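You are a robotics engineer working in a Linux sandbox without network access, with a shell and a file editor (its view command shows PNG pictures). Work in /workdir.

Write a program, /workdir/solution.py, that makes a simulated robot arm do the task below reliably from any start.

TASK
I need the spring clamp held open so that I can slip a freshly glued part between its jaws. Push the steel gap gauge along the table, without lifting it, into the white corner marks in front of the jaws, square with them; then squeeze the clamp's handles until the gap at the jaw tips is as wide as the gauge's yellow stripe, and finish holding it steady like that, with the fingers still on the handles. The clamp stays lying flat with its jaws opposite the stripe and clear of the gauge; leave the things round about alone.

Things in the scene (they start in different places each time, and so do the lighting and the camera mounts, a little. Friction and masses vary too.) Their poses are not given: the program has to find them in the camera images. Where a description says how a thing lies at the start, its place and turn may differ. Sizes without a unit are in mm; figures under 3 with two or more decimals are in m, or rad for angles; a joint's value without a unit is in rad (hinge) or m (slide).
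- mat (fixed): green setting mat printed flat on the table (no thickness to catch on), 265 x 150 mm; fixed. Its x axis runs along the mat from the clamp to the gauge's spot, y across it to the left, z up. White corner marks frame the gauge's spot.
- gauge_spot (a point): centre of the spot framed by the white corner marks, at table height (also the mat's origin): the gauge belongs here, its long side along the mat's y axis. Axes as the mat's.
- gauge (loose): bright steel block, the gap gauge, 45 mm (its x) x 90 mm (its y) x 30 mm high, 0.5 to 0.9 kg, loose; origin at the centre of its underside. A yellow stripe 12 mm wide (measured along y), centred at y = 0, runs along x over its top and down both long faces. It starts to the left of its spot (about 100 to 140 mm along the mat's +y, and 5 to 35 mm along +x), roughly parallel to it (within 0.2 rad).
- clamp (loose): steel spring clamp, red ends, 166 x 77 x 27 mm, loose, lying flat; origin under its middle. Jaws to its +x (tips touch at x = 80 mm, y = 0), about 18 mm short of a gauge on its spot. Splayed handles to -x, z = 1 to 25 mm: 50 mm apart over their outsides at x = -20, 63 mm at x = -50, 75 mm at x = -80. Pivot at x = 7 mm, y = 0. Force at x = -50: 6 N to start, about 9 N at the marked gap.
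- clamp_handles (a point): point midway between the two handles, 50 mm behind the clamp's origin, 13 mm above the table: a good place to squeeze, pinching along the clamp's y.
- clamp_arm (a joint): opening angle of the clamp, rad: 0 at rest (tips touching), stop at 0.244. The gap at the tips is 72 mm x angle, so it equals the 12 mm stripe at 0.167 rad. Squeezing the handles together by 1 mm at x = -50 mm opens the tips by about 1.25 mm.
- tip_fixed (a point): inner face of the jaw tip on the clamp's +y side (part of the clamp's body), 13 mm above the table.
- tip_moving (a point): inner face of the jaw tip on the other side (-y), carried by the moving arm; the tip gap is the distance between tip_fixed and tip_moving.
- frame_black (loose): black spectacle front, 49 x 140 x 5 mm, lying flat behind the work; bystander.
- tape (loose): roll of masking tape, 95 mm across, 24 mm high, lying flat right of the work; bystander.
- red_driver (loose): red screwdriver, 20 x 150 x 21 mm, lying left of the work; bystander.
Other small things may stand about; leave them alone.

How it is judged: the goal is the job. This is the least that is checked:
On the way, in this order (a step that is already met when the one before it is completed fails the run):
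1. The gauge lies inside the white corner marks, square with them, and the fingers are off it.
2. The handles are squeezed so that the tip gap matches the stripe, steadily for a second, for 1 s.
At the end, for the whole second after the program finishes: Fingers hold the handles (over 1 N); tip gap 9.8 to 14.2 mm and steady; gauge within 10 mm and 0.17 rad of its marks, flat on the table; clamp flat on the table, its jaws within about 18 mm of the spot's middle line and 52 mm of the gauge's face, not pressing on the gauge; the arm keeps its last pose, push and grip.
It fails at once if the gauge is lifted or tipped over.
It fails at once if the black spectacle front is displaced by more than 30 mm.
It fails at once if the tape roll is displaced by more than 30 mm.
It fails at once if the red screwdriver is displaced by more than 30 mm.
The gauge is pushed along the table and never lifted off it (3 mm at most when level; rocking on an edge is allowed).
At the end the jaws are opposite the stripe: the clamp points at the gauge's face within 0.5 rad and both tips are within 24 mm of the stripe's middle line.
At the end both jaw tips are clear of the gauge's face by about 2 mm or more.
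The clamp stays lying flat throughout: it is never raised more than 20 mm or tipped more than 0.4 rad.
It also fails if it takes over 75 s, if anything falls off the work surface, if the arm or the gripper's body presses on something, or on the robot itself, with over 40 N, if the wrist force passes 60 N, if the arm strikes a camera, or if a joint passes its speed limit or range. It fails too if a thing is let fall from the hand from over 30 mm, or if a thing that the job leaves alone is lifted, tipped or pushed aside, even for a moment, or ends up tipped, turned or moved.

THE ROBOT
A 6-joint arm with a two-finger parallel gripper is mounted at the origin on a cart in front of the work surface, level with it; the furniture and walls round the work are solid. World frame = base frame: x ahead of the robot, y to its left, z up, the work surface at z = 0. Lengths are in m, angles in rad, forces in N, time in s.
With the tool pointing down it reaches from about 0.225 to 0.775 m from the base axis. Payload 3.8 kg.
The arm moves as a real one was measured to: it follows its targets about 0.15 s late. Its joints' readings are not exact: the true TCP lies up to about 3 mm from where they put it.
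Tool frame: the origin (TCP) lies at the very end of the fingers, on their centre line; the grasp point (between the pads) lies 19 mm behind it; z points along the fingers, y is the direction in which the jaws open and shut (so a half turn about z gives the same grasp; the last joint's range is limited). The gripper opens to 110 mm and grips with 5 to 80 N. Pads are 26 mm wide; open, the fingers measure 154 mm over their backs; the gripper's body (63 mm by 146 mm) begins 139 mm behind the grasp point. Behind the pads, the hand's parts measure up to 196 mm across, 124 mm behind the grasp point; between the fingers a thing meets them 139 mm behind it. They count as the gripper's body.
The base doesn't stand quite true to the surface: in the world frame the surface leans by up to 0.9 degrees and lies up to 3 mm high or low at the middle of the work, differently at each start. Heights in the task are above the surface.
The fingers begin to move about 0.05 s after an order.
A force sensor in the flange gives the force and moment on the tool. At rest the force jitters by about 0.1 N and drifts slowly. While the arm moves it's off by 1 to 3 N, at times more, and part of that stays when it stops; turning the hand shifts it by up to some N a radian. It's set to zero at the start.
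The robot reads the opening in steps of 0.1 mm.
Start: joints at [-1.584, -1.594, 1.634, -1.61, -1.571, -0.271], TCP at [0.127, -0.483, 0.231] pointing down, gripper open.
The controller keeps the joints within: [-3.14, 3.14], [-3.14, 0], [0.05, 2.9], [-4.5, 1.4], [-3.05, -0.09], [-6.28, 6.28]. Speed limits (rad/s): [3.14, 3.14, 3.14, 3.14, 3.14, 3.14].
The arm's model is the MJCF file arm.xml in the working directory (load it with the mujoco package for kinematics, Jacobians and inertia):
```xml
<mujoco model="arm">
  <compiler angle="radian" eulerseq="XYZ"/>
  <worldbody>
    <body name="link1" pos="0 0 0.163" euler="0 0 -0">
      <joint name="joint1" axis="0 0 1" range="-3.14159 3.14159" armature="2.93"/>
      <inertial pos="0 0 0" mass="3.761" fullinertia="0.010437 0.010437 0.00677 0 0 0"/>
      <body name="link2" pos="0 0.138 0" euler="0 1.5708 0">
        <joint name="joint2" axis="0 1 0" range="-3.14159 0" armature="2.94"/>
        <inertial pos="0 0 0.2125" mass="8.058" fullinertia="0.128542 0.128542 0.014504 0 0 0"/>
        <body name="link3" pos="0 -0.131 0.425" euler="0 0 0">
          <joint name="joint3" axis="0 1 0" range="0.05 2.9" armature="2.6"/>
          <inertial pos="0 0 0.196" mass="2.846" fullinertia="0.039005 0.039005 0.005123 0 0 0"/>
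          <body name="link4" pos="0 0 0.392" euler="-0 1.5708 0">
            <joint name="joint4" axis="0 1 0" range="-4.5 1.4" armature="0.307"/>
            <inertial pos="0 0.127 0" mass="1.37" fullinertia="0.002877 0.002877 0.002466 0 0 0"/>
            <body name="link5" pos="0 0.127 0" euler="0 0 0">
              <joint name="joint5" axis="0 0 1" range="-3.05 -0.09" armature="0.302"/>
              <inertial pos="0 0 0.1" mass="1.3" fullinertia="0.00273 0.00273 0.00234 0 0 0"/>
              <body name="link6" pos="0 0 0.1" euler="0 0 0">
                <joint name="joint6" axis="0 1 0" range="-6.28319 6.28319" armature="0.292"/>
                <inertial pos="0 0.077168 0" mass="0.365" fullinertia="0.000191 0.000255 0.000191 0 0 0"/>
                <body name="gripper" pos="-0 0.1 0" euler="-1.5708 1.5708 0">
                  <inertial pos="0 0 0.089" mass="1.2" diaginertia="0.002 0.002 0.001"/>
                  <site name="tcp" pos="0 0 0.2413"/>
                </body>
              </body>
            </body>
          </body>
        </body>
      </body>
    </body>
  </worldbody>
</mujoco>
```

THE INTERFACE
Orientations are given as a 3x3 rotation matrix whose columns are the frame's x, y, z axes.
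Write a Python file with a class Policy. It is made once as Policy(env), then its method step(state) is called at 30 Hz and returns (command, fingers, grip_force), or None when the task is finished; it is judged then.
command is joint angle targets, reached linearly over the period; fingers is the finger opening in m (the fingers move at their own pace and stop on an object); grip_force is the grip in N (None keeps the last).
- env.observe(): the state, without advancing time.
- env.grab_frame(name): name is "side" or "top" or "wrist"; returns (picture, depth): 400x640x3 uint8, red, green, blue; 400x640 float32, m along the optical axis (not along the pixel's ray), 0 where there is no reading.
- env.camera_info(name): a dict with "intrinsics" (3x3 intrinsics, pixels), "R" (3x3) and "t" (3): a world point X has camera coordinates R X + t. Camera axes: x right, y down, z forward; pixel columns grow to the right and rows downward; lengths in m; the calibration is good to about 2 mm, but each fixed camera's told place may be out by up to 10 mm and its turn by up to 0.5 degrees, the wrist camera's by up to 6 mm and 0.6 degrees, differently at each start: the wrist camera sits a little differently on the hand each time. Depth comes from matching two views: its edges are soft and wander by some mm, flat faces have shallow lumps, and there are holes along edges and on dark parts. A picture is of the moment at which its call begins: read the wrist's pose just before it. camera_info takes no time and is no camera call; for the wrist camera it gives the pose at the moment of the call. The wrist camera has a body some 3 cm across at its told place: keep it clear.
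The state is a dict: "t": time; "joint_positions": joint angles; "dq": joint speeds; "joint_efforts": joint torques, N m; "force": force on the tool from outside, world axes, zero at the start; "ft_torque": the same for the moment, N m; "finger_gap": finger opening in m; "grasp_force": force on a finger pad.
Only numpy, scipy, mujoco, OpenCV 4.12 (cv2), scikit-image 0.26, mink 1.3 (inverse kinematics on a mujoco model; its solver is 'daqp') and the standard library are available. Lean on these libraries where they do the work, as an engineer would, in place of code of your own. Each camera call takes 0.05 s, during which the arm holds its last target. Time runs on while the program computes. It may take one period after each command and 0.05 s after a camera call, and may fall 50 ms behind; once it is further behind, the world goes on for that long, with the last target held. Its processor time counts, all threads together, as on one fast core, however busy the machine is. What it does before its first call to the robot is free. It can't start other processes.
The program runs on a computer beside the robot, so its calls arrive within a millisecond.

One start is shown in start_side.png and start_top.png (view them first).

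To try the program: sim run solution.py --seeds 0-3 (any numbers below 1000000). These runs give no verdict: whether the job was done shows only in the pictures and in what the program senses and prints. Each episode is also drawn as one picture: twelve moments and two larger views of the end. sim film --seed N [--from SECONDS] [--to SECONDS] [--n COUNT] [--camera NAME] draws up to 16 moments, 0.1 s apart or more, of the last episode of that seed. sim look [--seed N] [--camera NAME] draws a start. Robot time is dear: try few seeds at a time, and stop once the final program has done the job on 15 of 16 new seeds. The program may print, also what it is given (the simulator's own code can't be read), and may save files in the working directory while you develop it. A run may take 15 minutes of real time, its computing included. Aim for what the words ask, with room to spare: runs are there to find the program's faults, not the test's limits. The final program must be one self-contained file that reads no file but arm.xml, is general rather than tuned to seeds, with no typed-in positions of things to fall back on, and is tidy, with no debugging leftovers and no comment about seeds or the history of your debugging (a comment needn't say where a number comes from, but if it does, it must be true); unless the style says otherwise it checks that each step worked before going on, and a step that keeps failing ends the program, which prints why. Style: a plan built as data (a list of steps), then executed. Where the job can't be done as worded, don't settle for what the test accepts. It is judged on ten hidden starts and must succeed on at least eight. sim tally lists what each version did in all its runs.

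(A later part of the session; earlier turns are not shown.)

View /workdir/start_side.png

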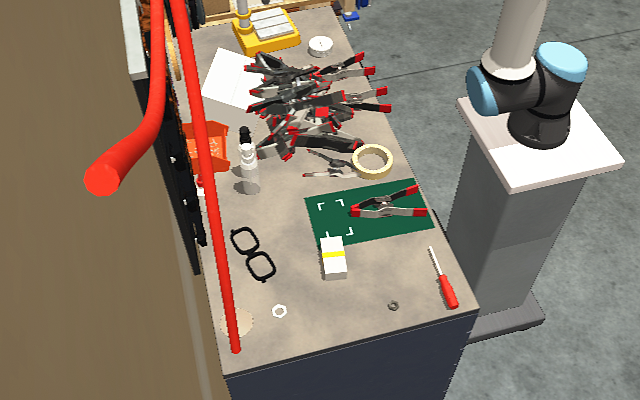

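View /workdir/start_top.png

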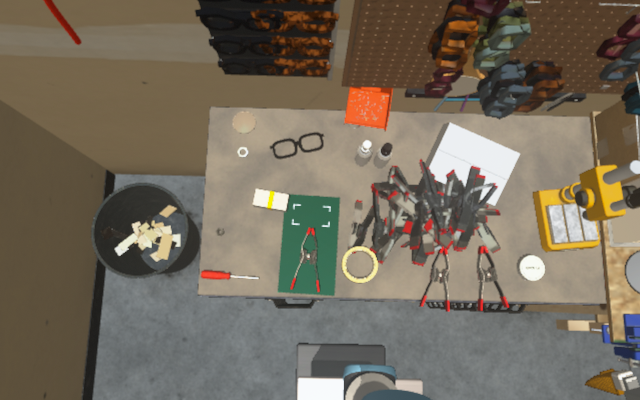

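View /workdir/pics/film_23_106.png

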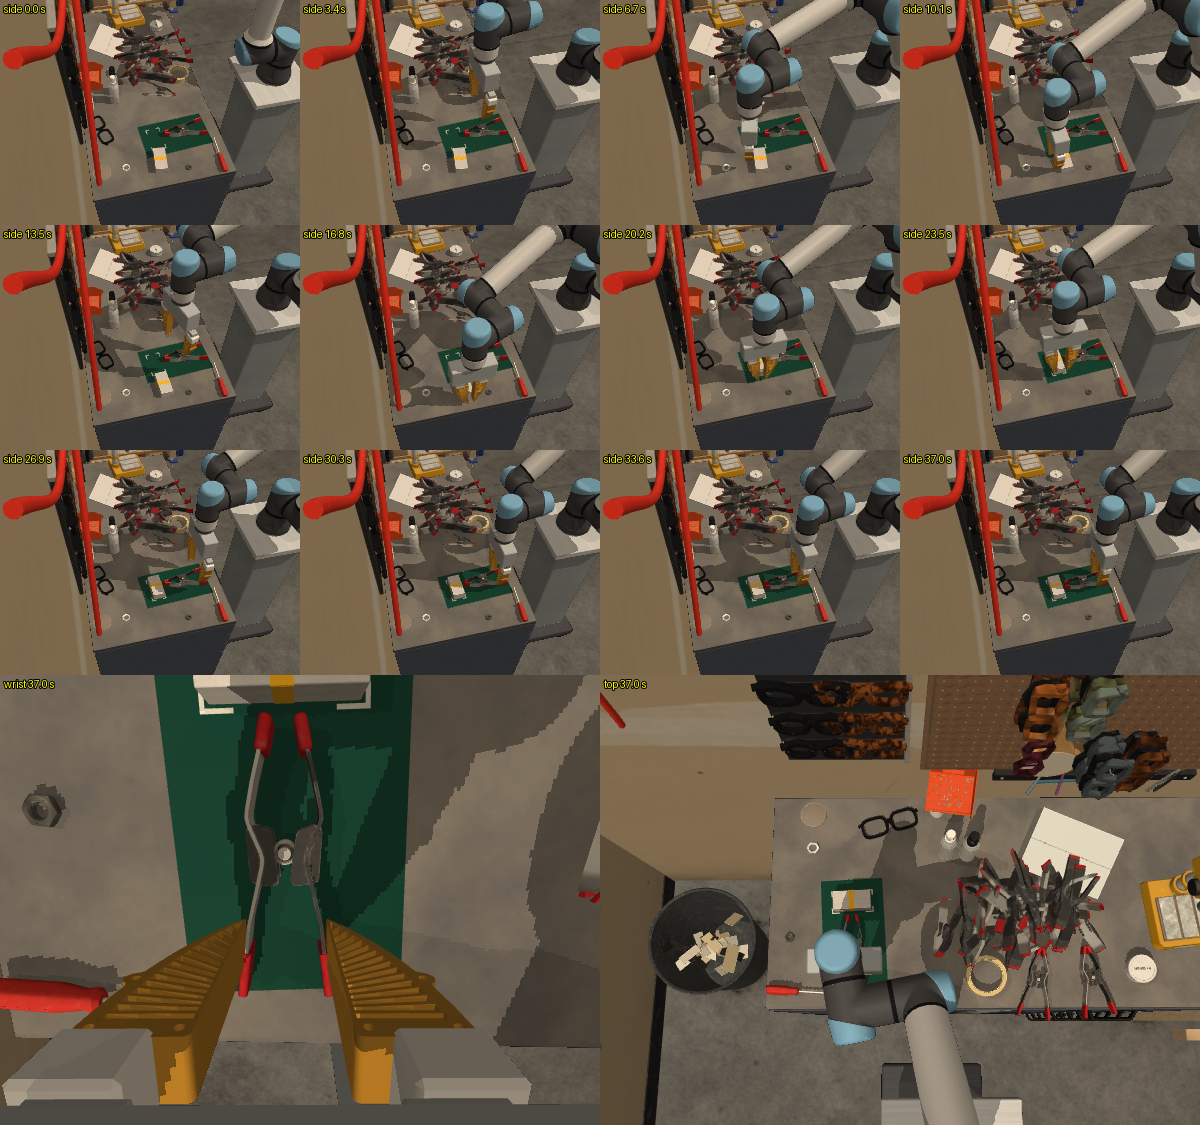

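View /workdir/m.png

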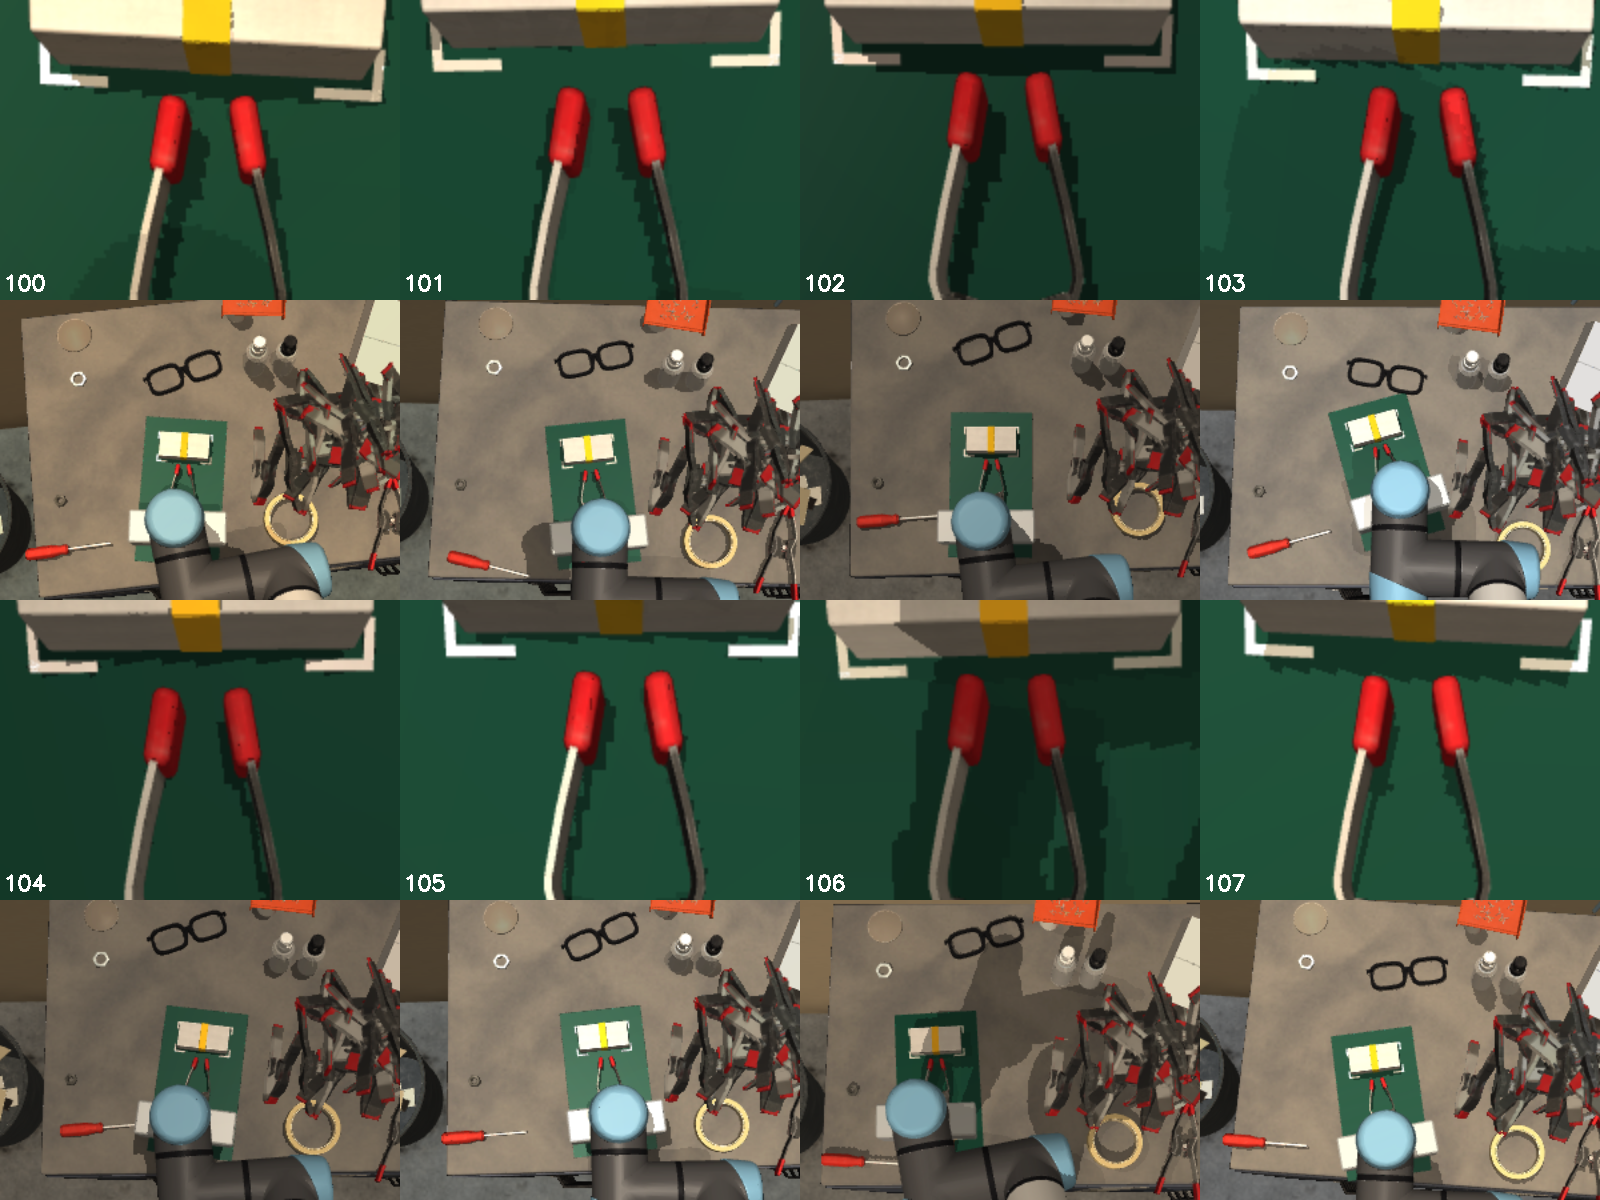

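```bash
cd /workdir; sim film --seed 106 --from 25 --to 37 --n 6 --camera wrist; cat solution.py
```

```text
picture: /workdir/pics/part_0_106.png
"""Push the gap gauge into its corner marks, then hold the spring clamp open by the stripe's width.

The job is the list PLAN at the end of the file. Each step has an action and a check; a step
is repeated until its check passes, and one that keeps failing ends the program.

Frames are 4x4 matrices. Planar poses are (x, y, yaw) in the mat's frame, whose origin is the
gauge's spot. Units are m, rad, N and s.
"""
from dataclasses import dataclass
from itertools import combinations
from typing import Callable

import cv2
import mink
import mujoco
import numpy as np
from scipy import ndimage, optimize
from scipy.spatial import distance
from scipy.spatial.transform import Rotation

# Robot
RATE = 30
OPEN = 0.110
PAD_HALF_WIDTH = 0.013
GRIP_FORCE = 30.0
SETTLE_TIME = 0.4
SWING_SPEED = 0.7           # the arm's speeds are means; the peak is 1.9 times the mean
TURN_SPEED = 1.0
TRAVEL_SPEED = 0.18
DESCENT_SPEED = 0.06
PUSH_SPEED = 0.04
CREEP_SPEED = 0.005
BUMP_FORCE = 10.0
CREEP_FORCE = 6.0
ESCAPE_FORCE = 25.0         # the limit while rising clear of things
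SENSOR_SHIFT = 10.0         # allowance for the force reading's shift, per radian that the hand turns
SQUEEZE_SPEED = 0.012
HOLD_FORCE = 2.0

# Mat and marks
MAT_SIZE = np.array([0.265, 0.150])
MAT_CENTRE_TO_SPOT = 0.078
MARK_CORNER = np.array([0.027, 0.0495])     # on the centre line of the strokes
MARK_STROKES = np.array([0.012, 0.018])

# Gauge
GAUGE_HALF = np.array([0.0225, 0.045])
GAUGE_HEIGHT = 0.030
STRIPE_WIDTH = 0.012
PUSH_OPENING = (0.060, 0.024)               # against a long face, against an end face
PUSH_RUN_UP = 0.010
CREEP_LENGTH = 0.014                        # the last stretch into the marks is felt out slowly
MAX_PUSH_SLANT = 0.08                       # sideways travel per unit of forward travel
PLACE_TOLERANCE = 0.0025                    # for each corner; the marks leave 3 mm all round
SQUARE_TOLERANCE = 0.02

# Clamp, in its own frame
CLAMP_BOTTOM, CLAMP_TOP = 0.001, 0.025
JAW_END_X = 0.080
SQUEEZE_X = -0.050
SLEEVE_DISTANCES = np.array([0.147, 0.147, 0.066])      # jaws to each handle, handle to handle
PIVOT_X = 0.007
TIP_LEVER = 0.072
JAW_BAND = (0.002, 0.005)                   # where the jaws' width is measured, back from their end
GAP_PER_SQUEEZE = 1.1                       # the pads' rear edges bear on the splayed handles
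HANDLE_CLEAR_OPENING = 0.082
HANDLE_MIN_OPENING = 0.046
GAP_TOLERANCE = 0.0005
AIM_TOLERANCE = 0.002
MIN_CLEARANCE = 0.006
HOLD_TIME = 1.6

# Heights of the fingertips above the table
TRANSIT_Z = 0.25
SURVEY_Z = 0.12
HOVER_Z = 0.055
PUSH_Z = 0.011
SQUEEZE_Z = 0.006


class StepFailed(Exception):
    """A step did not work; the message says why."""


def require(condition, reason):
    if not condition:
        raise StepFailed(reason)


# ---------------------------------------------------------------- geometry

def frame(rotation, position):
    result = np.eye(4)
    result[:3, :3], result[:3, 3] = rotation, position
    return result


def planar(x=0.0, y=0.0, yaw=0.0, z=0.0):
    return frame(Rotation.from_euler("z", yaw).as_matrix(), [x, y, z])


def hand_pose(x, y, z, heading):
    """Fingers pointing down at (x, y, z), with the camera's side of the hand towards `heading`."""
    return planar(x, y, heading, z) @ np.diag([-1.0, 1.0, -1.0, 1.0])


def transform(pose, points):
    return np.asarray(points) @ pose[:3, :3].T + pose[:3, 3]


def place(pose, points):
    """Planar points moved by the planar pose (x, y, yaw)."""
    c, s = np.cos(pose[2]), np.sin(pose[2])
    return np.asarray(points) @ np.array([[c, s], [-s, c]]) + pose[:2]


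def direction(angle):
    return np.array([np.cos(angle), np.sin(angle)])


def fit_rectangle(points):
    """Centre, (long, short) side lengths and unit long axis of the smallest enclosing rectangle."""
    corners = cv2.boxPoints(cv2.minAreaRect((points * 1000).astype(np.float32))).astype(float) / 1000
    short, long = sorted(np.diff(corners[:3], axis=0), key=np.linalg.norm)
    size = np.linalg.norm([long, short], axis=1)
    return corners.mean(0), size, long / size[0]


def grid(x_range, y_range, step):
    return np.stack(np.meshgrid(np.arange(*x_range, step), np.arange(*y_range, step), indexing="ij"), -1)


def blobs(mask, min_area):
    """Masks of the connected regions, largest first."""
    _, labels, stats, _ = cv2.connectedComponentsWithStats(mask.astype(np.uint8))
    areas = stats[1:, cv2.CC_STAT_AREA]
    return [labels == i + 1 for i in np.argsort(-areas) if areas[i] >= min_area]


# ---------------------------------------------------------------- vision

@dataclass
class View:
    """A picture with its depth and the camera's pose in some frame of reference."""
    rgb: np.ndarray
    depth: np.ndarray
    intrinsics: np.ndarray
    camera: np.ndarray

    def within(self, reference):
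        return View(self.rgb, self.depth, self.intrinsics, np.linalg.inv(reference) @ self.camera)

    def project(self, points):
        pixels = transform(np.linalg.inv(self.camera), points) @ self.intrinsics.T
        return pixels[..., :2] / pixels[..., 2:]

    def cloud(self):
        """A 3-D point for each pixel, NaN where there is no depth."""
        rows, cols = np.indices(self.depth.shape)
        rays = np.stack([cols, rows, np.ones_like(rows)], -1) @ np.linalg.inv(self.intrinsics).T
        return transform(self.camera, rays * np.where(self.depth > 0, self.depth, np.nan)[..., None])

    def sample(self, xy, z):
        """Colours seen at a 2-D array of planar points at height z."""
        pixels = self.project(np.dstack([xy, np.full(xy.shape[:2], z)]))
        return cv2.remap(self.rgb.astype(np.float32), pixels.astype(np.float32), None, cv2.INTER_LINEAR)


def is_green(rgb):
    return cv2.inRange(cv2.cvtColor(rgb, cv2.COLOR_RGB2HSV), (58, 55, 25), (92, 255, 255)) > 0


def redness(colours):
    red, green, blue = np.moveaxis(colours, -1, 0)
    return (red - 2 * green + blue) / (red + green + blue + 20)


def yellowness(colours):
    red, green, blue = np.moveaxis(colours, -1, 0)
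    return (np.minimum(red, green) - blue) / (np.maximum(red, green) + 20)


def find_fingertip(view, expected, inward):
    """Pixel of the near corner of an orange fingertip; `inward` is the pad's side in columns (+1 or -1)."""
    zoom, reach = 4, 20
    corner = np.round(expected).astype(int) - reach
    window = np.s_[corner[1]:corner[1] + 3 * reach, corner[0]:corner[0] + 2 * reach]
    patch = view.rgb[window].astype(np.float32)
    orange = np.minimum(patch[..., 0] - patch[..., 2], 2.5 * (patch[..., 1] - patch[..., 2]))
    near = (view.depth[window] > 0) & (view.depth[window] < 0.26)
    require(near.sum() > 100, "a fingertip is not in the wrist picture")
    orange = cv2.resize(cv2.GaussianBlur(orange, (0, 0), 0.6), None, fx=zoom, fy=zoom)
    level = 0.5 * np.percentile(orange[np.kron(near, np.ones((zoom, zoom), bool))], 30)
    regions = blobs(orange > level, 100 * zoom ** 2)
    require(regions, "a fingertip does not stand out in the wrist picture")
    rows, cols = np.nonzero(regions[0])
    top = rows.min()
    edge_rows = np.arange(top + 4 * zoom, top + 20 * zoom)
    require(edge_rows[-1] <= rows.max(), "a fingertip is too far from where it should be")
    edge = [inward * (inward * cols[rows == row]).max() + inward / 2 for row in edge_rows]
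    column = np.polyval(np.polyfit(edge_rows, edge, 1), top)
    return corner + (np.array([column, top - 0.5]) + 0.5) / zoom - 0.5


def fit_hand_eye(view, opening):
    """The wrist camera's pose on the hand, adjusted so that the fingertips appear where they are."""
    tips = np.array([[-PAD_HALF_WIDTH, side * opening / 2, 0] for side in (1, -1)])
    seen = np.array([find_fingertip(view, pixel, inward) for pixel, inward in zip(view.project(tips), (1, -1))])

    def adjusted(change):
        return view.camera @ frame(Rotation.from_rotvec(change[3:]).as_matrix(), change[:3])

    def residual(change):
        pixels = View(view.rgb, view.depth, view.intrinsics, adjusted(change)).project(tips)
        return np.r_[(pixels - seen).ravel() / 0.4, change[:3] / 0.003, change[3:] / 0.005]

    change = optimize.least_squares(residual, np.zeros(6), x_scale=0.003).x
    require(np.linalg.norm(change[:3]) < 0.014, "the fingertips are too far from where they should be")
    return adjusted(change)


def find_mat(view):
    """Rough world frame of the gauge's spot, from the green mat's outline."""
    cloud = view.cloud()
    green = is_green(view.rgb) & (np.abs(cloud[..., 2]) < 0.04)
    for region in blobs(cv2.morphologyEx(green.astype(np.uint8), cv2.MORPH_CLOSE, np.ones((7, 7))), 1000):
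        points = cloud[region & green]
        centre, size, axis = fit_rectangle(points[:, :2])
        if np.all(np.abs(size - MAT_SIZE) < 0.03):
            axis *= np.sign(axis @ centre)      # the clamp's end of the mat is the one near the robot
            return planar(*(centre + MAT_CENTRE_TO_SPOT * axis), np.arctan2(axis[1], axis[0]))
    raise StepFailed("no green mat in the top picture")


def find_table(view):
    """The table's plane, as a frame close to the view's own frame of reference."""
    points = view.cloud()[::3, ::3].reshape(-1, 3)
    points = points[(np.abs(points[:, :2] - [-0.05, 0.04]) < 0.14).all(1) & (np.abs(points[:, 2]) < 0.02)]
    require(len(points) > 1000, "too little of the table in the wrist picture")
    design = np.c_[points[:, :2], np.ones(len(points))]
    slope_x, slope_y, height = optimize.least_squares(
        lambda plane: design @ plane - points[:, 2], [0, 0, np.median(points[:, 2])],
        jac=lambda _: design.copy(), loss="cauchy", f_scale=0.001).x
    return frame(Rotation.from_rotvec([slope_y, -slope_x, 0]).as_matrix(), [0, 0, height])


def find_marks(view):
    """Planar pose of the four white corner marks."""
    step, reach = 0.0005, 0.09
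    picture = view.sample(grid((-reach, reach), (-reach, reach), step), 0).min(-1)
    lines = cv2.morphologyEx(picture, cv2.MORPH_TOPHAT, np.ones((15, 15)))
    corner = np.concatenate([MARK_CORNER - np.linspace(0, 1, 12)[:, None] * stroke
                             for stroke in np.diag(MARK_STROKES)])
    model = np.concatenate([corner * [sx, sy] for sx in (1, -1) for sy in (1, -1)])

    def brightness(image, points, order=1):
        return ndimage.map_coordinates(image, np.moveaxis((points + reach) / step, -1, 0), order=order, prefilter=False)

    shifts = grid((-0.03, 0.03), (-0.03, 0.03), 0.002).reshape(-1, 2)
    scores = brightness(cv2.GaussianBlur(lines, (0, 0), 4), shifts[:, None] + model).sum(1)
    smooth = cv2.GaussianBlur(lines, (0, 0), 2.5)
    start = np.r_[shifts[scores.argmax()], 0]
    pose = optimize.minimize(
        lambda trial: -brightness(smooth, place(trial, model), 3).mean(), start, method="Nelder-Mead",
        options={"initial_simplex": np.vstack([start, start + np.diag([0.001, 0.001, 0.03])]), "xatol": 2e-5}).x
    require(np.mean(brightness(lines, place(pose, model)) > 40) > 0.45, "the corner marks are not recognised")
    return pose


def find_gauge(view):
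    """Planar pose of the gauge: its stripe is found at the height of its top, then its edges are fitted."""
    cloud = view.cloud()
    yellow = yellowness(view.rgb.astype(np.float32)) > 0.25
    on_top = np.abs(cloud[..., 2] - GAUGE_HEIGHT) < 0.005
    in_reach = (np.abs(cloud[..., :2] - [0.02, 0.07]) < [0.09, 0.12]).all(-1)
    for region in blobs(yellow & on_top & in_reach, 150):
        centre, size, axis = fit_rectangle(cloud[region][:, :2])
        if np.all(np.abs(size - [2 * GAUGE_HALF[0], STRIPE_WIDTH]) < 0.008):
            pose, _ = fit_gauge_edges(view, np.r_[centre, np.arctan(axis[1] / axis[0])])
            pose, misfit = fit_gauge_edges(view, pose)
            require(misfit < 0.0015, "the gauge's edges are not clear in the picture")
            return pose
    raise StepFailed("the gauge is not seen lying flat near its marks")


def fit_gauge_edges(view, pose):
    """Refine the gauge's pose on the stripe's edges and on the long edges between the corner marks.

    Also returns by how much the half widths found differ from the true ones.
    """
    across = np.arange(-0.004, 0.004, 0.0001)
    edge_pairs = ((0, GAUGE_HALF[0], 0.026, lambda colours: colours[..., 0]),
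                  (1, STRIPE_WIDTH / 2, 0.019, lambda colours: colours[..., 0] - colours[..., 2]))
    design, offsets = [], []
    for axis, half_width, half_span, signal in edge_pairs:
        for side in (1, -1):
            normal, tangent = side * np.eye(2)[axis], np.eye(2)[1 - axis]
            feet = normal * half_width + np.linspace(-half_span, half_span, 27)[:, None] * tangent
            profiles = signal(view.sample(place(pose, feet[:, None] + across[:, None] * normal), GAUGE_HEIGHT))
            slopes = ndimage.gaussian_filter1d(profiles, 6, axis=1, order=1, mode="nearest")
            offsets.extend(across[slopes.argmin(1)])
            design.extend([*normal, x * normal[1] - y * normal[0], axis == 0, axis == 1] for x, y in feet)
    design = np.array(design, float)
    change = optimize.least_squares(lambda c: design @ c - offsets, np.zeros(5), loss="soft_l1", f_scale=0.0003).x
    return np.r_[place(pose, change[:2]), pose[2] + change[2]], np.abs(change[3:]).max()


def find_intrusion(view):
    """How far anything on the right reaches into the place the gauge is to take; negative if it stays out."""
    x, y, z = view.cloud().reshape(-1, 3).T
    in_lane = (np.abs(x) < GAUGE_HALF[0]) & (y < 0.03) & (y > -0.07) & (z > 0.007) & (z < GAUGE_HEIGHT + 0.003)
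    stray_points = 20
    edge = np.sort(y[in_lane])[-stray_points] if in_lane.sum() > stray_points else -0.07
    return edge + GAUGE_HALF[1]


def find_clamp(view):
    """Planar pose of the shut clamp, from the red sleeves on its jaws and handles."""
    xy = grid((-0.24, -0.015), (-0.075, 0.075), 0.0005)
    red = redness(view.sample(xy, (CLAMP_BOTTOM + CLAMP_TOP) / 2)) > 0.15
    red = cv2.morphologyEx(red.astype(np.uint8), cv2.MORPH_CLOSE, np.ones((5, 5))) > 0
    sleeves = [xy[blob].mean(0) for blob in blobs(red, 200)]
    candidates = [np.array([jaws, *handles]) for jaws in sleeves if jaws[0] > -0.11
                  for handles in combinations([sleeve for sleeve in sleeves if sleeve[0] < -0.11], 2)]
    require(candidates, "the clamp's red ends are not all in view")

    def misfit(ends):
        return np.abs(distance.pdist(ends) - SLEEVE_DISTANCES).max()

    ends = min(candidates, key=misfit)
    require(misfit(ends) < 0.010, "the red things seen do not fit the shut clamp")
    jaw_middle = ends[0]
    axis = jaw_middle - ends[1:].mean(0)
    yaw = np.arctan2(axis[1], axis[0])
    tops = xy[(redness(view.sample(xy, CLAMP_TOP)) > 0.15) & (np.linalg.norm(xy - jaw_middle, axis=-1) < 0.025)]
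    jaw_end = np.percentile((tops - jaw_middle) @ direction(yaw), 99.5)
    return np.r_[jaw_middle + (jaw_end - JAW_END_X) * direction(yaw), yaw]


def measure_jaws(view):
    """(x of the jaws' end, y of their middle, width over their outsides), in a frame along the clamp."""
< truncated lines 343-386 >
...Failed(f"the point {pose[:3, 3].round(3)} is out of reach")

    def target_pose(self):
        return self.forward(self.joints)

    def measured_pose(self):
        return self.forward(self.env.observe()["joint_positions"])

    def command(self):
        return self.joints.copy(), self.opening, GRIP_FORCE

    def wait(self, seconds=SETTLE_TIME):
        for _ in range(round(seconds * RATE)):
            yield self.command()

    @staticmethod
    def progress(seconds):
        """Minimum-jerk progress from 0 to 1, one value per period."""
        u = np.linspace(0, 1, int(max(seconds, 0.4) * RATE) + 1)[1:]
        return u ** 3 * (10 - 15 * u + 6 * u ** 2)

    def swing(self, pose):
        """Move in joint space, turning the base to face the pose."""
        start, seed = self.joints, self.joints.copy()
        here = self.target_pose()
        seed[0] += np.arctan2(pose[1, 3], pose[0, 3]) - np.arctan2(here[1, 3], here[0, 3])
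        travel = self.inverse(pose, seed) - start
        for s in self.progress(np.abs(travel).max() / SWING_SPEED):
            self.joints = start + s * travel
            yield self.command()

    def move(self, pose, speed=TRAVEL_SPEED, max_force=BUMP_FORCE):
        """Move in a straight line; back off and fail if the force on the hand changes by over max_force."""
        start = self.target_pose()
        shift = pose[:3, 3] - start[:3, 3]
        turn = Rotation.from_matrix(pose[:3, :3] @ start[:3, :3].T).as_rotvec()
        if abs(self.joints[5] - turn[2]) > 1.5 * np.pi:     # the other way round spares the last joint's range
            turn *= 1 - 2 * np.pi / np.linalg.norm(turn)
        rest_force, path = np.array(self.state["force"]), [self.joints]
        for s in self.progress(max(np.linalg.norm(shift) / speed, np.linalg.norm(turn) / TURN_SPEED)):
            force = np.linalg.norm(self.state["force"] - rest_force)
            if force > max_force + SENSOR_SHIFT * s * np.linalg.norm(turn):
                for self.joints in path[:-RATE // 2:-1]:
                    yield self.command()
                raise StepFailed(f"the hand met {force:.0f} N of resistance")
            waypoint = frame(Rotation.from_rotvec(s * turn).as_matrix() @ start[:3, :3], start[:3, 3] + s * shift)
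            self.joints = self.inverse(waypoint, self.joints)
            path.append(self.joints)
            yield self.command()

    def set_fingers(self, opening, speed):
        """Change the opening gradually."""
        for self.opening in np.linspace(self.opening, opening, int(abs(opening - self.opening) / speed * RATE) + 2)[1:]:
            yield self.command()


# ---------------------------------------------------------------- the job

class Job:
    """The actions and checks of the plan, and what they have learnt about the scene."""

    def __init__(self, env):
        self.env = env
        self.arm = Arm(env)
        self.hand_eye = None        # the wrist camera in the tool's frame
        self.mat = None             # the mat's frame in the world
        self.survey_pose = None     # marks and gauge are always seen from here, so the arm's errors cancel
        self.gauge = None           # None from the start of a push until the gauge is seen again
        self.intrusion = None
        self.clamp = None
        self.push_bias = {}         # per heading, how much further than planned a push takes the gauge
        self.shut_width = None
        self.jaw_end = None
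        self.gap = None

    # Helpers

    def grab(self, name):
        info = self.env.camera_info(name)
        camera = np.linalg.inv(frame(info["R"], info["t"]))
        return View(*self.env.grab_frame(name), np.array(info["intrinsics"]), camera)

    def look(self):
        """A wrist view in the mat's frame."""
        tool = self.arm.measured_pose()
        view = self.grab("wrist")
        view.camera = tool @ self.hand_eye
        return view.within(self.mat)

    def hand_in_mat(self):
        return np.linalg.inv(self.mat) @ self.arm.target_pose()

    def move(self, pose, speed=TRAVEL_SPEED, max_force=BUMP_FORCE):
        """A straight move to a pose in the mat's frame."""
        yield from self.arm.move(self.mat @ pose, speed, max_force)

    def rise(self, height):
        pose = self.hand_in_mat()
        if pose[2, 3] < height - 0.001:
            pose[2, 3] = height
            yield from self.move(pose, max_force=ESCAPE_FORCE)

    def fly(self, pose, opening):
        """Go over the things on the mat to a pose in the mat's frame."""
        yield from self.rise(HOVER_Z)
        self.arm.opening = opening
        yield from self.move(pose)

    def survey(self):
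        yield from self.fly(np.linalg.inv(self.mat) @ self.survey_pose, OPEN)
        yield from self.arm.wait()
        view = self.look()
        self.gauge = find_gauge(view)
        return view

    def push(self, axis, sign, goal, creep=0.0):
        """Push the gauge along a mat axis until its centre is at `goal`, then look at the result.

        The edges of both fingers bear on one face, which also squares the gauge with the mat.
        The last `creep` metres are taken slowly and give way to a small force.
        """
        ahead = sign * np.eye(2)[axis]
        heading = np.arctan2(ahead[1], ahead[0])
        bias = self.push_bias.get((axis, sign), 0.0)
        standoff = GAUGE_HALF[axis] + PAD_HALF_WIDTH + bias
        facing = heading + self.gauge[2]
        contact = self.gauge[:2] - standoff * direction(facing)
        start = contact - PUSH_RUN_UP * direction(facing)
        end = goal - standoff * ahead
        length = np.linalg.norm(end - contact)
        self.gauge = None

        try:
            yield from self.fly(hand_pose(*start, HOVER_Z, facing), PUSH_OPENING[axis])
            yield from self.move(hand_pose(*start, PUSH_Z, facing), DESCENT_SPEED)
            yield from self.move(hand_pose(*contact, PUSH_Z, facing), PUSH_SPEED / 2)
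            if length > creep:
                slow_from = end + (contact - end) * creep / length
                yield from self.move(hand_pose(*slow_from, PUSH_Z, heading), min(PUSH_SPEED, length / 1.5))
            if creep:
                yield from self.move(hand_pose(*end, PUSH_Z, heading), CREEP_SPEED, CREEP_FORCE)
            yield from self.arm.wait()
            yield from self.move(hand_pose(*(end - PUSH_RUN_UP / 2 * ahead), PUSH_Z, heading), PUSH_SPEED, ESCAPE_FORCE)
        except StepFailed as reason:
            print(f"A push was cut short: {reason}")
            yield from self.arm.wait()
            yield from self.survey()
            return
        yield from self.survey()
        if abs(self.gauge[2]) < SQUARE_TOLERANCE:
            self.push_bias[axis, sign] = np.clip(bias + (self.gauge[:2] - goal) @ ahead, -0.004, 0.004)

    def over_handles(self, z):
        return planar(*self.clamp) @ hand_pose(SQUEEZE_X, 0, z, 0)

    def look_at_jaws(self):
        """Update the tip gap and the place of the jaws' end; the first look must be at shut jaws."""
        end, middle, width = measure_jaws(self.look().within(planar(*self.clamp)))
        if self.shut_width is None:
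            self.shut_width = width
        self.gap = (width - self.shut_width) * TIP_LEVER / (JAW_END_X - np.mean(JAW_BAND) - PIVOT_X)
        self.jaw_end = place(self.clamp, [end, middle])

    def aim_error(self):
        """How far the jaws are to the left of the stripe."""
        return self.jaw_end[1] - self.gauge[1]

    def clearance(self):
        return self.gauge[0] - GAUGE_HALF[0] - self.jaw_end[0]

    def summary(self):
        x, y, yaw = self.gauge
        return (f"gauge ({x * 1000:.1f}, {y * 1000:.1f}) mm and {yaw:.3f} rad from its spot; "
                f"tip gap {self.gap * 1000:.1f} mm, held with {self.arm.state['grasp_force']:.1f} N; "
                f"jaws {self.aim_error() * 1000:.1f} mm off the stripe and {self.clearance() * 1000:.0f} mm from the gauge.")

    # Actions

    def calibrate_camera(self):
        yield from self.arm.wait(0.2)
        view = self.grab("wrist").within(self.arm.measured_pose())
        self.hand_eye = fit_hand_eye(view, self.arm.state["finger_gap"])

    def locate_mat(self):
        yield from self.arm.wait(0.1)
        self.mat = find_mat(self.grab("top"))

    def go_to_mat(self):
        """Bring the wrist camera over the spot."""
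        x, y = self.hand_eye[0, 3], -self.hand_eye[1, 3]
        self.survey_pose = self.mat @ hand_pose(x, y, SURVEY_Z, 0)
        yield from self.arm.swing(self.mat @ hand_pose(x, y, TRANSIT_Z, 0))
        yield from self.arm.move(self.survey_pose)

    def measure_scene(self):
        yield from self.arm.wait()
        view = self.look()
        table = find_table(view)
        spot = table @ planar(*find_marks(view.within(table)))
        self.gauge = find_gauge(view.within(spot))
        self.intrusion = find_intrusion(view.within(spot))
        self.mat = self.mat @ spot

    def line_up_gauge(self):
        """Push on a long face until the gauge is square and abreast of its spot."""
        if self.gauge is None:
            yield from self.survey()
        yield from self.push(0, -1 if self.gauge[0] > -0.001 else 1, np.array([0.0, self.gauge[1]]))

    def slide_gauge(self):
        """Push on the face that removes the larger of the gauge's errors."""
        if self.gauge is None:
            yield from self.survey()
        error = -self.gauge[:2]
        axis = int(np.abs(error).argmax())
        drift = MAX_PUSH_SLANT * abs(error[axis])
        error[1 - axis] = np.clip(error[1 - axis], -drift, drift)
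        yield from self.push(axis, int(np.sign(error[axis])), self.gauge[:2] + error, CREEP_LENGTH)

    def straddle_handles(self):
        self.clamp = find_clamp((yield from self.survey()))
        yield from self.fly(self.over_handles(HOVER_Z), OPEN)
        yield from self.arm.wait()
        self.clamp = find_clamp(self.look())
        yield from self.fly(self.over_handles(HOVER_Z), HANDLE_CLEAR_OPENING)
        yield from self.move(self.over_handles(SQUEEZE_Z), DESCENT_SPEED)
        yield from self.arm.wait()
        self.look_at_jaws()

    def take_handles(self):
        """Close the fingers slowly until they bear on both handles."""
        while self.arm.state["grasp_force"] < HOLD_FORCE and self.arm.opening > HANDLE_MIN_OPENING:
            self.arm.opening -= SQUEEZE_SPEED / RATE
            yield self.arm.command()
        yield from self.arm.wait()
        self.look_at_jaws()

    def aim_jaws(self):
        """Slide the held clamp until its jaws face the stripe and stand clear of the gauge."""
        shift = planar(min(0.0, self.clearance() - 2 * MIN_CLEARANCE), -self.aim_error())
        yield from self.move(shift @ self.hand_in_mat(), PUSH_SPEED / 4)
        self.clamp[:2] += shift[:2, 3]
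        yield from self.arm.wait()
        self.look_at_jaws()

    def open_jaws(self):
        """Squeeze by what the measured gap lacks, until it is well inside the tolerance."""
        for _ in range(4):
            lack = STRIPE_WIDTH - self.gap
            if abs(lack) < GAP_TOLERANCE / 3:
                break
            opening = max(self.arm.opening - lack / GAP_PER_SQUEEZE, HANDLE_MIN_OPENING)
            yield from self.arm.set_fingers(opening, SQUEEZE_SPEED)
            yield from self.arm.wait()
            self.look_at_jaws()

    def hold_steady(self):
        """Keep still and watch the gap; on a repeat, first take up any drift."""
        if abs(self.gap - STRIPE_WIDTH) > GAP_TOLERANCE:
            yield from self.open_jaws()
        for _ in range(4):
            yield from self.arm.wait(HOLD_TIME / 4)
            self.look_at_jaws()
            self.gap_matches_stripe()

    # Checks

    def spot_is_free(self):
        require(self.intrusion < PLACE_TOLERANCE,
                f"something reaches {self.intrusion * 1000:.0f} mm into the gauge's place and must be cleared away")

    def gauge_is_lined_up(self):
        x, y, yaw = self.gauge
        require(abs(x) < max(MAX_PUSH_SLANT * abs(y) / 2, PLACE_TOLERANCE) and abs(yaw) < 0.1,
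                f"the gauge is {x * 1000:.1f} mm and {yaw:.3f} rad out of line")

    def gauge_is_in_marks(self):
        x, y, yaw = self.gauge
        corners = GAUGE_HALF * [[1, 1], [1, -1], [-1, 1], [-1, -1]]
        require(np.abs(place(self.gauge, corners) - corners).max() < PLACE_TOLERANCE and abs(yaw) < SQUARE_TOLERANCE,
                f"the gauge is ({x * 1000:.1f}, {y * 1000:.1f}) mm and {yaw:.3f} rad off its marks")

    def handles_are_held(self):
        require(self.arm.state["grasp_force"] > HOLD_FORCE, "the fingers do not bear on the handles")

    def jaws_face_stripe(self):
        require(abs(self.aim_error()) < AIM_TOLERANCE, f"the jaws are {self.aim_error() * 1000:.1f} mm off the stripe")
        require(self.clearance() > MIN_CLEARANCE, f"the jaws are only {self.clearance() * 1000:.1f} mm from the gauge")

    def gap_matches_stripe(self):
        self.handles_are_held()
        require(abs(self.gap - STRIPE_WIDTH) < GAP_TOLERANCE, f"the tip gap is {self.gap * 1000:.1f} mm")


@dataclass(frozen=True)
class Step:
    name: str
    action: Callable
    check: Callable = None      # None where the action itself raises on a bad result
    tries: int = 3


PLAN = [
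    Step("calibrate the wrist camera on the fingertips", Job.calibrate_camera),
    Step("locate the mat", Job.locate_mat),
    Step("go over the mat", Job.go_to_mat, tries=1),
    Step("find the gauge and room for it in the marks", Job.measure_scene, Job.spot_is_free),
    Step("line the gauge up with its spot", Job.line_up_gauge, Job.gauge_is_lined_up, tries=2),
    Step("slide the gauge into the marks", Job.slide_gauge, Job.gauge_is_in_marks),
    Step("straddle the handles", Job.straddle_handles, tries=2),
    Step("take hold of the handles", Job.take_handles, Job.handles_are_held, tries=2),
    Step("open the jaws to the stripe's width", Job.open_jaws, Job.gap_matches_stripe),
    Step("aim the jaws at the stripe", Job.aim_jaws, Job.jaws_face_stripe),
    Step("hold the clamp steady", Job.hold_steady, Job.jaws_face_stripe),
]


class Policy:
    def __init__(self, env):
        self.job = Job(env)
        self.commands = self.execute(PLAN)

    def step(self, state):
        self.job.arm.state = state
        return next(self.commands, None)

    def execute(self, plan):
        for step in plan:
            for attempt in range(1, step.tries + 1):
                try:
                    yield from step.action(self.job)
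                    if step.check:
                        step.check(self.job)
                    break
                except StepFailed as reason:
                    print(f"{step.name}, try {attempt} of {step.tries}: {reason}")
            else:
                print(f"Stopped: could not {step.name}.")
                return
        print(f"Done: {self.job.summary()}")
```

View /workdir/pics/part_0_106.png

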